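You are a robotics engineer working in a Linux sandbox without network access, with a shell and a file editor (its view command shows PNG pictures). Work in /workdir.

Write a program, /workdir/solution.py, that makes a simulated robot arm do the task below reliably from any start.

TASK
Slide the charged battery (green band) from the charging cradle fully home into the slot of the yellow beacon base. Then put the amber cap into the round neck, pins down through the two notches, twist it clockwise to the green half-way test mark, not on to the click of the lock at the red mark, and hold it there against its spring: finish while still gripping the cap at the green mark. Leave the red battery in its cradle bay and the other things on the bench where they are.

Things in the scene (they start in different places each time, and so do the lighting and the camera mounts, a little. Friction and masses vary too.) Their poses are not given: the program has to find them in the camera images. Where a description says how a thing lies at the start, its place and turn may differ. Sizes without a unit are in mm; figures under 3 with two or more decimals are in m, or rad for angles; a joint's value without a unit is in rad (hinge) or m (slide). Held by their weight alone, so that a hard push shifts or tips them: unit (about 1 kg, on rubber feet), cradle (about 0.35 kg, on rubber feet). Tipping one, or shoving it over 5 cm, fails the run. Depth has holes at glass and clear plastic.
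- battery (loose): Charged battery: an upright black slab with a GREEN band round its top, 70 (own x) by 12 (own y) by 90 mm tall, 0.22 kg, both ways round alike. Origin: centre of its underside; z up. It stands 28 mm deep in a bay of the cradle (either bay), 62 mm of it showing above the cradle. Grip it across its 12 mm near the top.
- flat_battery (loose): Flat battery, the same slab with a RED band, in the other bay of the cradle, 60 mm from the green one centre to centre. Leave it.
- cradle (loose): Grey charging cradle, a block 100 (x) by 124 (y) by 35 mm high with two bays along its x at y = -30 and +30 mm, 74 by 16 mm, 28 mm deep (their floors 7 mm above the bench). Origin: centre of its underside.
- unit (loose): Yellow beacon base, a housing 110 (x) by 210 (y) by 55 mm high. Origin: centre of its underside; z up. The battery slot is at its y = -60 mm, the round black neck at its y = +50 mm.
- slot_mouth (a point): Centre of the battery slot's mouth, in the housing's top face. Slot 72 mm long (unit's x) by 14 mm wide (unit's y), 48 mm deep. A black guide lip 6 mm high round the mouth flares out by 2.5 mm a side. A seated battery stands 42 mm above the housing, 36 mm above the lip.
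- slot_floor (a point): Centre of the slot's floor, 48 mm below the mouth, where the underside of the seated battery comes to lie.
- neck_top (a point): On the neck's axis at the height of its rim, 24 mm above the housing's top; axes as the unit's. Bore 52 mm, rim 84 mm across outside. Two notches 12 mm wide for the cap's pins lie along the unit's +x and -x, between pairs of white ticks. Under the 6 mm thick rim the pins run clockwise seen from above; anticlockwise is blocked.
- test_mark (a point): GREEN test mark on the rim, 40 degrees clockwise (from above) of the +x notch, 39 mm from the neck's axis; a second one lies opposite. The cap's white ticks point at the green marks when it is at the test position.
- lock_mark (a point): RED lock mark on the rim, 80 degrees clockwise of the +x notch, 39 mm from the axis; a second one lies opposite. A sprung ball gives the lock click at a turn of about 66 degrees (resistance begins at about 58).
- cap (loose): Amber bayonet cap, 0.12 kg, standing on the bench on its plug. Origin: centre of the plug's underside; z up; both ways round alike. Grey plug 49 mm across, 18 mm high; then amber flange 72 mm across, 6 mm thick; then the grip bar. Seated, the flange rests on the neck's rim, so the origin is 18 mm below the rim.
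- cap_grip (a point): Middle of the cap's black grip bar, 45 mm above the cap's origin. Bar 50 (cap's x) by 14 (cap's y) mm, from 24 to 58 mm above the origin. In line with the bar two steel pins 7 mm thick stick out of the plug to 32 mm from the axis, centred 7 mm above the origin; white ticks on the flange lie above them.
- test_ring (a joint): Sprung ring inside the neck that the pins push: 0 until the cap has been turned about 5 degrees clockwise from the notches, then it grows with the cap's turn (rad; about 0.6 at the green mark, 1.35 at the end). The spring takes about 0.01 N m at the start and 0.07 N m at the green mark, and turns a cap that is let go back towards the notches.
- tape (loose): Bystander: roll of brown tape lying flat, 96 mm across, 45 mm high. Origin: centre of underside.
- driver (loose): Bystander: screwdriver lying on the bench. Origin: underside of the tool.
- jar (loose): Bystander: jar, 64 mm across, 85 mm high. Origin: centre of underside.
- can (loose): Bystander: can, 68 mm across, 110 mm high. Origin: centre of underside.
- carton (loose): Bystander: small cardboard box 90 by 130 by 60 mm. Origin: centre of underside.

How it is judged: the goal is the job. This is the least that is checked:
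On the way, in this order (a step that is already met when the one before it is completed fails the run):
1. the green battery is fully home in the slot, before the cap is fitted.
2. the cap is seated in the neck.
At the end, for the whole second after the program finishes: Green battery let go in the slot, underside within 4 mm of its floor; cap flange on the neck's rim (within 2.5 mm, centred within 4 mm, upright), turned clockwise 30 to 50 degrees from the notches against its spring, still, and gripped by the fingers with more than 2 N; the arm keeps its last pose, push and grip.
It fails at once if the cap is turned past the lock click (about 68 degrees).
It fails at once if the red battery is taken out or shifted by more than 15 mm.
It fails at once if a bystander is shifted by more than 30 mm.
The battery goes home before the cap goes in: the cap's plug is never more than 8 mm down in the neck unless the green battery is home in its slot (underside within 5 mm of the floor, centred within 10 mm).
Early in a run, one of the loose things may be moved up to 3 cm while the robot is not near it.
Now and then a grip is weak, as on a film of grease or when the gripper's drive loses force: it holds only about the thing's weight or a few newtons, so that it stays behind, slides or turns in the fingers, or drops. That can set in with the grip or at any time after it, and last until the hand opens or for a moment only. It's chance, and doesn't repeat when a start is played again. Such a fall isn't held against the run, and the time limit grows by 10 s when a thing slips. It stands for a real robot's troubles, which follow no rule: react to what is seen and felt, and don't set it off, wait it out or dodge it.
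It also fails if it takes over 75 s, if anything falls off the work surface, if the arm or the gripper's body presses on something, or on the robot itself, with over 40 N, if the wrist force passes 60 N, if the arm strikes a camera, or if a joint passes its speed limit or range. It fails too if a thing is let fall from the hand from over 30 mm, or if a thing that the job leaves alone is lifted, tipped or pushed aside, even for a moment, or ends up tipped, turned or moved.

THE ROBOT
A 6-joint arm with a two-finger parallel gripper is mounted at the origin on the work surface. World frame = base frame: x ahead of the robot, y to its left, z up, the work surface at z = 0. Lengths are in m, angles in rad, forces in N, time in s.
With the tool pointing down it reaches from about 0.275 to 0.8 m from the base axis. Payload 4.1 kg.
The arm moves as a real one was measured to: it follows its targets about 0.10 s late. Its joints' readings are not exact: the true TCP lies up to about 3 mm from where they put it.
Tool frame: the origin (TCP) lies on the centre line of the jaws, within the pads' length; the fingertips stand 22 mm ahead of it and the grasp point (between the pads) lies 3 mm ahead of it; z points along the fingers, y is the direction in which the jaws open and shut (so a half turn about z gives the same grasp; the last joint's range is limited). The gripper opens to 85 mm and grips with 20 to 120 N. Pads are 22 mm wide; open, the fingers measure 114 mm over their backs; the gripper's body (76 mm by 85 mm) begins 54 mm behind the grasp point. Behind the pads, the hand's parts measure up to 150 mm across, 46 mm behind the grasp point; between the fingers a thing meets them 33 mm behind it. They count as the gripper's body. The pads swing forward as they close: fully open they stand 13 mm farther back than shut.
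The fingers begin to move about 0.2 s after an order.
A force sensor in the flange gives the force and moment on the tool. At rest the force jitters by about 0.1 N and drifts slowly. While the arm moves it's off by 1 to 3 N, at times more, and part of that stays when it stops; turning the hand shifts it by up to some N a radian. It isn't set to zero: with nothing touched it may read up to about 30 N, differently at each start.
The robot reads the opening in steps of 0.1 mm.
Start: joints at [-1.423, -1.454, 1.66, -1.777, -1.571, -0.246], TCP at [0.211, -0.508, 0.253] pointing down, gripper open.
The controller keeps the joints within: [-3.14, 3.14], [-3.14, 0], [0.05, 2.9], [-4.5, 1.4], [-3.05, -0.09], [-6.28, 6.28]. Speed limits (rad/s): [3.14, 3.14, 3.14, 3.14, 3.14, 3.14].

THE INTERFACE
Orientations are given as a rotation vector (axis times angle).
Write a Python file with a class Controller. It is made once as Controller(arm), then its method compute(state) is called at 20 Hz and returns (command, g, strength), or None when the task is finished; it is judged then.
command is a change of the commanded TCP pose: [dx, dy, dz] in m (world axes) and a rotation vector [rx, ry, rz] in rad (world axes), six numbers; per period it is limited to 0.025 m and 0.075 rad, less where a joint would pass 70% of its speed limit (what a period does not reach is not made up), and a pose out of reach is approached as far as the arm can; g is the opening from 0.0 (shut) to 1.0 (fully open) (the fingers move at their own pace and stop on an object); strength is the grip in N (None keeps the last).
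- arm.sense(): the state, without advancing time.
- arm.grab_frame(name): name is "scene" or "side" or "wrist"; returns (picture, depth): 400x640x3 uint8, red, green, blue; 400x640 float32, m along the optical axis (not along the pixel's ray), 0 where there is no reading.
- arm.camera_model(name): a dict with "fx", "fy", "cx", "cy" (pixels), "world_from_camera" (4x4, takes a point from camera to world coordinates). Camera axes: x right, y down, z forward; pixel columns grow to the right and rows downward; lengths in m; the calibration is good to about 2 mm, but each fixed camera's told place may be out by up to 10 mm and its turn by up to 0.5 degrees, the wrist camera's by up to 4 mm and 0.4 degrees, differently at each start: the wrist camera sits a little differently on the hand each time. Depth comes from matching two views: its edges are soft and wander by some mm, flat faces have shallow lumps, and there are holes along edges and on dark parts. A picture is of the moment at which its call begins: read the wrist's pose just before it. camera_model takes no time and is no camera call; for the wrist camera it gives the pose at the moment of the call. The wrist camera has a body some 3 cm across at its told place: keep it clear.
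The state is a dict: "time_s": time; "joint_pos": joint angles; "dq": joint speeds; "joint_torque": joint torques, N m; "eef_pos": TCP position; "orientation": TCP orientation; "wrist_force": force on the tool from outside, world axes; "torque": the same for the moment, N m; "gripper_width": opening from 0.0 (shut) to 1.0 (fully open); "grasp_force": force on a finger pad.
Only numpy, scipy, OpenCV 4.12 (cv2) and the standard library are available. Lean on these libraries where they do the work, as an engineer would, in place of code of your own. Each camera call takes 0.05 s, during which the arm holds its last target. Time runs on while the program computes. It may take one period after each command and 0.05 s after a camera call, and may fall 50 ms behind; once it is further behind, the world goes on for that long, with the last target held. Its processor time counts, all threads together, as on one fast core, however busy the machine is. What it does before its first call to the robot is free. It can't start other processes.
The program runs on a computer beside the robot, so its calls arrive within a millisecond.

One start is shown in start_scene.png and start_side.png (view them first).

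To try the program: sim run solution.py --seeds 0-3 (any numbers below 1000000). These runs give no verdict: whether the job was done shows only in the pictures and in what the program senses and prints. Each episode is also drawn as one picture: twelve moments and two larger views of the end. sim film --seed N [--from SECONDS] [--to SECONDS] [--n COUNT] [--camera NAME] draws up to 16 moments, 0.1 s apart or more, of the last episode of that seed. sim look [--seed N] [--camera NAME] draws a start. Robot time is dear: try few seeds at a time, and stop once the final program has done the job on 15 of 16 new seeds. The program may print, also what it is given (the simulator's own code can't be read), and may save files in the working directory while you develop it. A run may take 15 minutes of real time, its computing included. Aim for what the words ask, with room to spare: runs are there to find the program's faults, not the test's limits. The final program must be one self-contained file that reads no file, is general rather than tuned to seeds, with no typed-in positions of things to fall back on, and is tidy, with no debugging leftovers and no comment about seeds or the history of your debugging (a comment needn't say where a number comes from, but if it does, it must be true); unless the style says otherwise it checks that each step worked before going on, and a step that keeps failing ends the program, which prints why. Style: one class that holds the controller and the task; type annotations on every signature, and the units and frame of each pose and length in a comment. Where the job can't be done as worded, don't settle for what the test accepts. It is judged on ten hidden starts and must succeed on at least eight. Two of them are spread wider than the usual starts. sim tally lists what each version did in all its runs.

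```bash
cd /workdir; ls -la; sim --help; nproc; python3 -V
```

View /workdir/start_scene.png

View /workdir/start_side.png

```text
total 736
drwxr-xr-x  3 agent agent   4096 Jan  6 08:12 .
drwxr-xr-x 23 root  root    4096 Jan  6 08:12 ..
drwxr-xr-x  2 agent agent   4096 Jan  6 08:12 pics
-rw-r--r--  1 agent agent 374542 Jan  1  1970 start_scene.png
-rw-r--r--  1 agent agent 362234 Jan  1  1970 start_side.png
usage: sim [-h] {run,look,film,tally} ...

positional arguments:
  {run,look,film,tally}

options:
  -h, --help            show this help message and exit
4
Python 3.13.15
```

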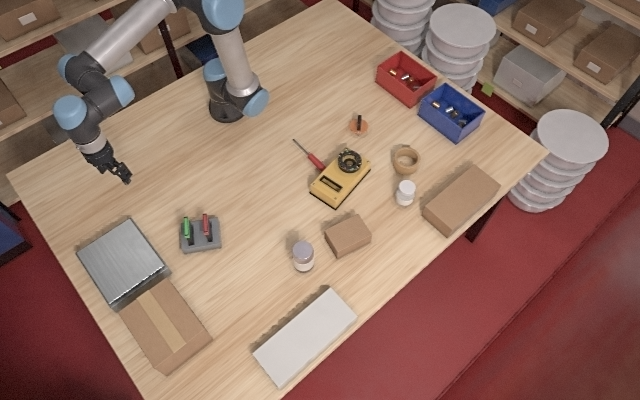

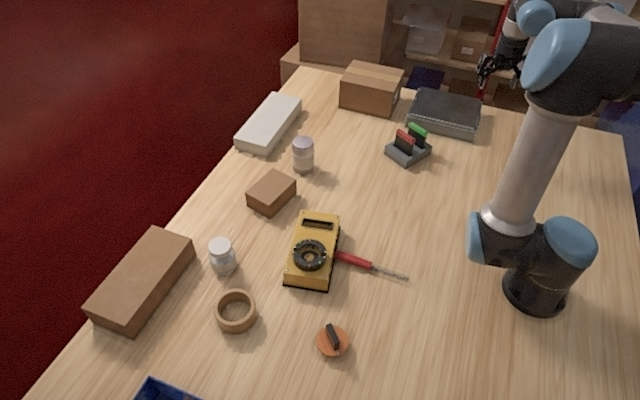

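```bash
cd /workdir; for c in run look film tally; do sim $c --help; done; ls pics; for s in 1 2 3 4 5 6; do sim look --seed $s; done
```

```text
usage: sim run [-h] [--seeds SEEDS] [--film] program

positional arguments:
  program

options:
  -h, --help     show this help message and exit
  --seeds SEEDS
  --film
usage: sim look [-h] [--seed SEED] [--camera CAMERA]

options:
  -h, --help       show this help message and exit
  --seed SEED
  --camera CAMERA
usage: sim film [-h] [--seed SEED] [--from START] [--to STOP] [--n N]
                [--camera CAMERA]

options:
  -h, --help       show this help message and exit
  --seed SEED
  --from START
  --to STOP
  --n N
  --camera CAMERA
usage: sim tally [-h] [program]

positional arguments:
  program

options:
  -h, --help  show this help message and exit
picture: /workdir/pics/look_1.png
picture: /workdir/pics/look_2.png
picture: /workdir/pics/look_3.png
picture: /workdir/pics/look_4.png
picture: /workdir/pics/look_5.png
picture: /workdir/pics/look_6.png
```

```bash
cd /workdir; python3 -c "
import cv2,numpy as np
I=[cv2.imread(f'pics/look_{i}.png') for i in range(1,7)]
print(I[0].shape)
cv2.imwrite('pics/m.png',np.vstack([np.hstack(I[i:i+2]) for i in (0,2,4)]))"
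```

View /workdir/pics/m.png

```text
(400, 640, 3)
```

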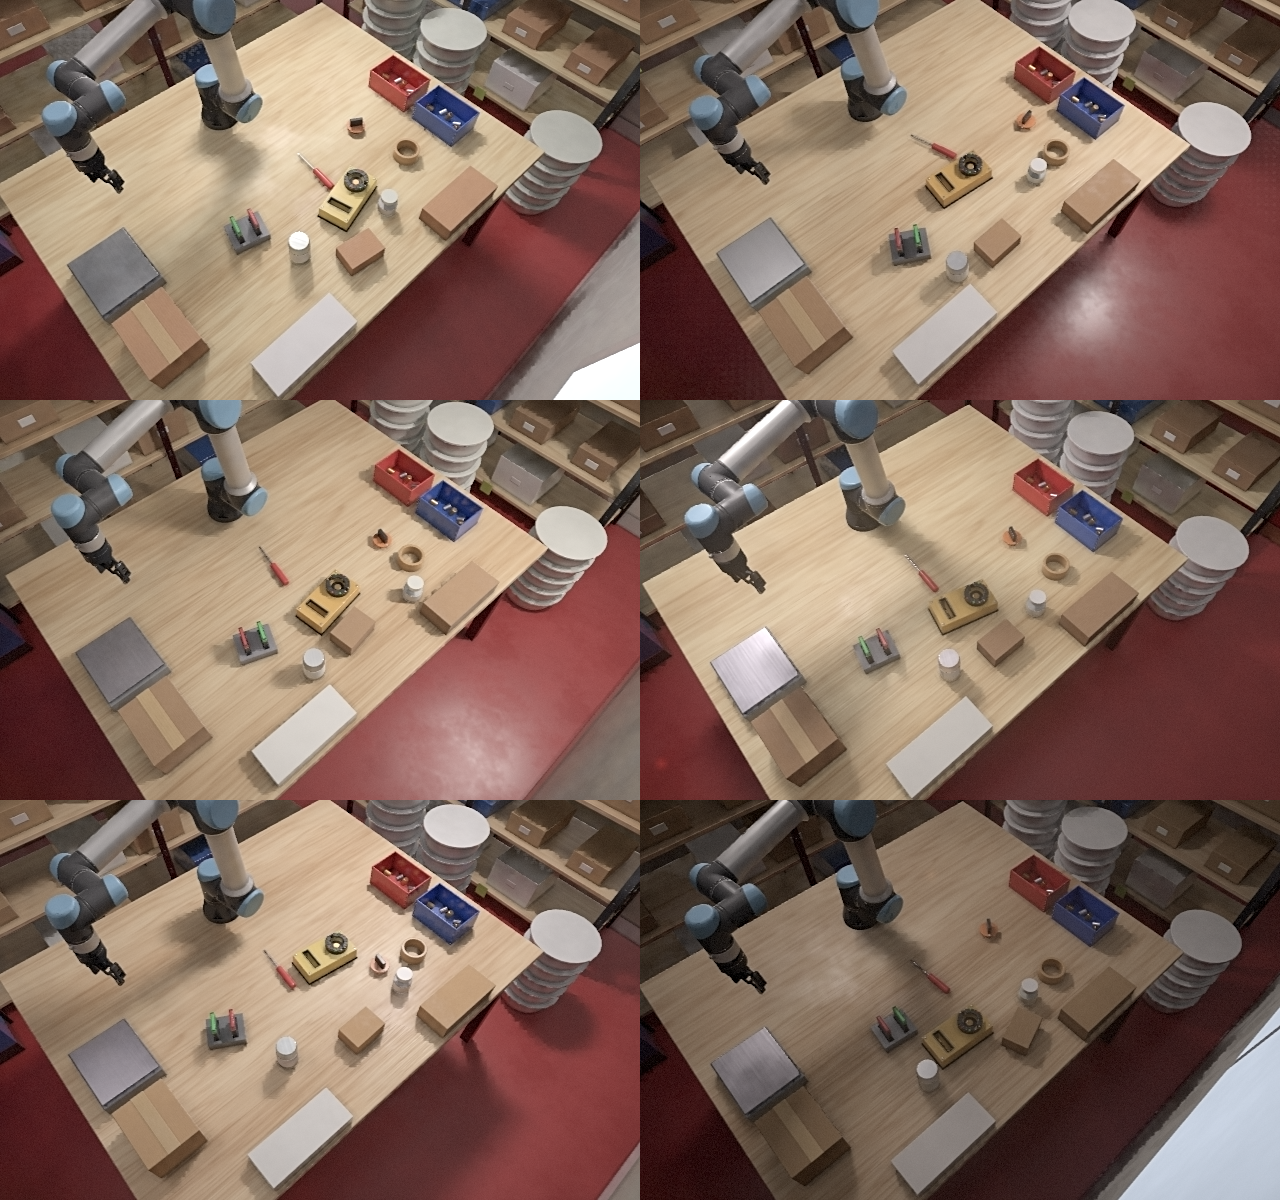

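```bash
cd /workdir; mkdir -p d; cat > probe0.py <<'E'
import numpy as np, pickle, time, os
from scipy.spatial.transform import Rotation as R
class Controller:
    def __init__(s, arm): s.arm=arm
    def compute(s, st):
        np.set_printoptions(precision=4,suppress=True)
        print(st)
        D={}
        for n in ('scene','side','wrist'):
            m=s.arm.camera_model(n); D[n]=(m,)+tuple(s.arm.grab_frame(n)); print(n,m)
        T=np.eye(4);T[:3,:3]=R.from_rotvec(st['orientation']).as_matrix();T[:3,3]=st['eef_pos']
        print(T, np.linalg.inv(T)@np.array(D['wrist'][0]['world_from_camera']))
        pickle.dump(D,open('d/p0_%d.pkl'%len(os.listdir('d')),'wb'))
        return None
E
sim run probe0.py --seeds 6; sim look --seed 6 --camera wrist; ls d pics
```

```text
seed 6: ran (1.45 s)
  peaks (forces smoothed over 0.04 s; joint_speed as a share of its limit): {'wrist_N': 0.03, 'joint_speed': 0.0}
  printed:
    {'time_s': 0.0, 'joint_pos': array([-1.4231, -1.4535,  1.66  , -1.7773, -1.5708, -0.2461]), 'dq': array([-0.0003,  0.0005,  0.0004, -0.0005,  0.0003,  0.0003]), 'joint_torque': array([  0.0026, -28.0404, -22.6557,  -2.5065,   0.0049,   0.0051]), 'eef_pos': array([ 0.211 , -0.5079,  0.2533]), 'orientation': array([ 2.613, -1.744, -0.   ]), 'wrist_force': array([-2.7091,  7.7854,  0.8136]), 'torque': array([ 0.238 ,  0.0976, -0.2358]), 'grasp_force': 0.0, 'gripper_width': 1.0005386416861828}
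    scene {'fx': 453.63414653670196, 'fy': 453.63414653670196, 'cx': 320.24509802105814, 'cy': 196.55113384628407, 'world_from_camera': array([[ 0.6696,  0.6338, -0.3873,  1.1807],
           [ 0.7427, -0.5682,  0.3543, -0.5404],
           [ 0.0045, -0.5249, -0.8512,  1.3805],
           [ 0.    ,  0.    ,  0.    ,  1.    ]])}
    side {'fx': 424.20138810576674, 'fy': 424.20138810576674, 'cx': 316.1032567374456, 'cy': 200.05010688587126, 'world_from_camera': array([[-0.9472, -0.2357,  0.2175,  0.3329],
           [-0.3204,  0.6658, -0.6739,  0.7424],
           [ 0.014 , -0.708 , -0.7061,  0.9024],
           [ 0.    ,  0.    ,  0.    ,  1.    ]])}
    wrist {'fx': 330.6889281409147, 'fy': 330.6889281409147, 'cx': 321.46052525716084, 'cy': 199.67216752279717, 'world_from_camera': array([[-0.9236, -0.3678, -0.1078,  0.2512],
           [-0.3833,  0.8859,  0.2612, -0.5697],
           [-0.0006,  0.2826, -0.9592,  0.3754],
           [ 0.    ,  0.    ,  0.    ,  1.    ]])}
    [[ 0.3837 -0.9235 -0.      0.211 ]
     [-0.9235 -0.3837 -0.     -0.5079]
     [ 0.      0.     -1.      0.2533]
     [ 0.      0.      0.      1.    ]] [[-0.0004 -0.9592 -0.2826  0.0725]
     [ 1.     -0.0002 -0.0007 -0.0134]
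     [ 0.0006 -0.2826  0.9592 -0.122 ]
     [ 0.      0.      0.      1.    ]]
1 run
picture: /workdir/pics/look_7.png
d:
p0_0.pkl

pics:
look_1.png
look_2.png
look_3.png
look_4.png
look_5.png
look_6.png
look_7.png
m.png
```

View /workdir/pics/look_7.png

```bash
cd /workdir; cat > u.py <<'E'
import numpy as np, pickle, cv2
np.set_printoptions(precision=4,suppress=True,linewidth=160)
def cloud(m,d):
    v,u=np.mgrid[:400,:640]
    T=np.array(m['world_from_camera'])
    return np.stack([(u-m['cx'])/m['fx']*d,(v-m['cy'])/m['fy']*d,d],-1)@T[:3,:3].T+T[:3,3]
def hm(m,d,lo=-.01,hi=.11):
    P=cloud(m,d); z=np.clip((P[...,2]-lo)/(hi-lo),0,1)
    c=cv2.applyColorMap((z*255).astype('uint8'),cv2.COLORMAP_TURBO); c[d==0]=0
    return c
E
python3 -c "
from u import *
D=pickle.load(open('d/p0_0.pkl','rb'))
cv2.imwrite('pics/m.png',np.vstack([np.hstack([D[n][1][...,::-1],hm(D[n][0],D[n][2])]) for n in D]))"
```

View /workdir/pics/m.png

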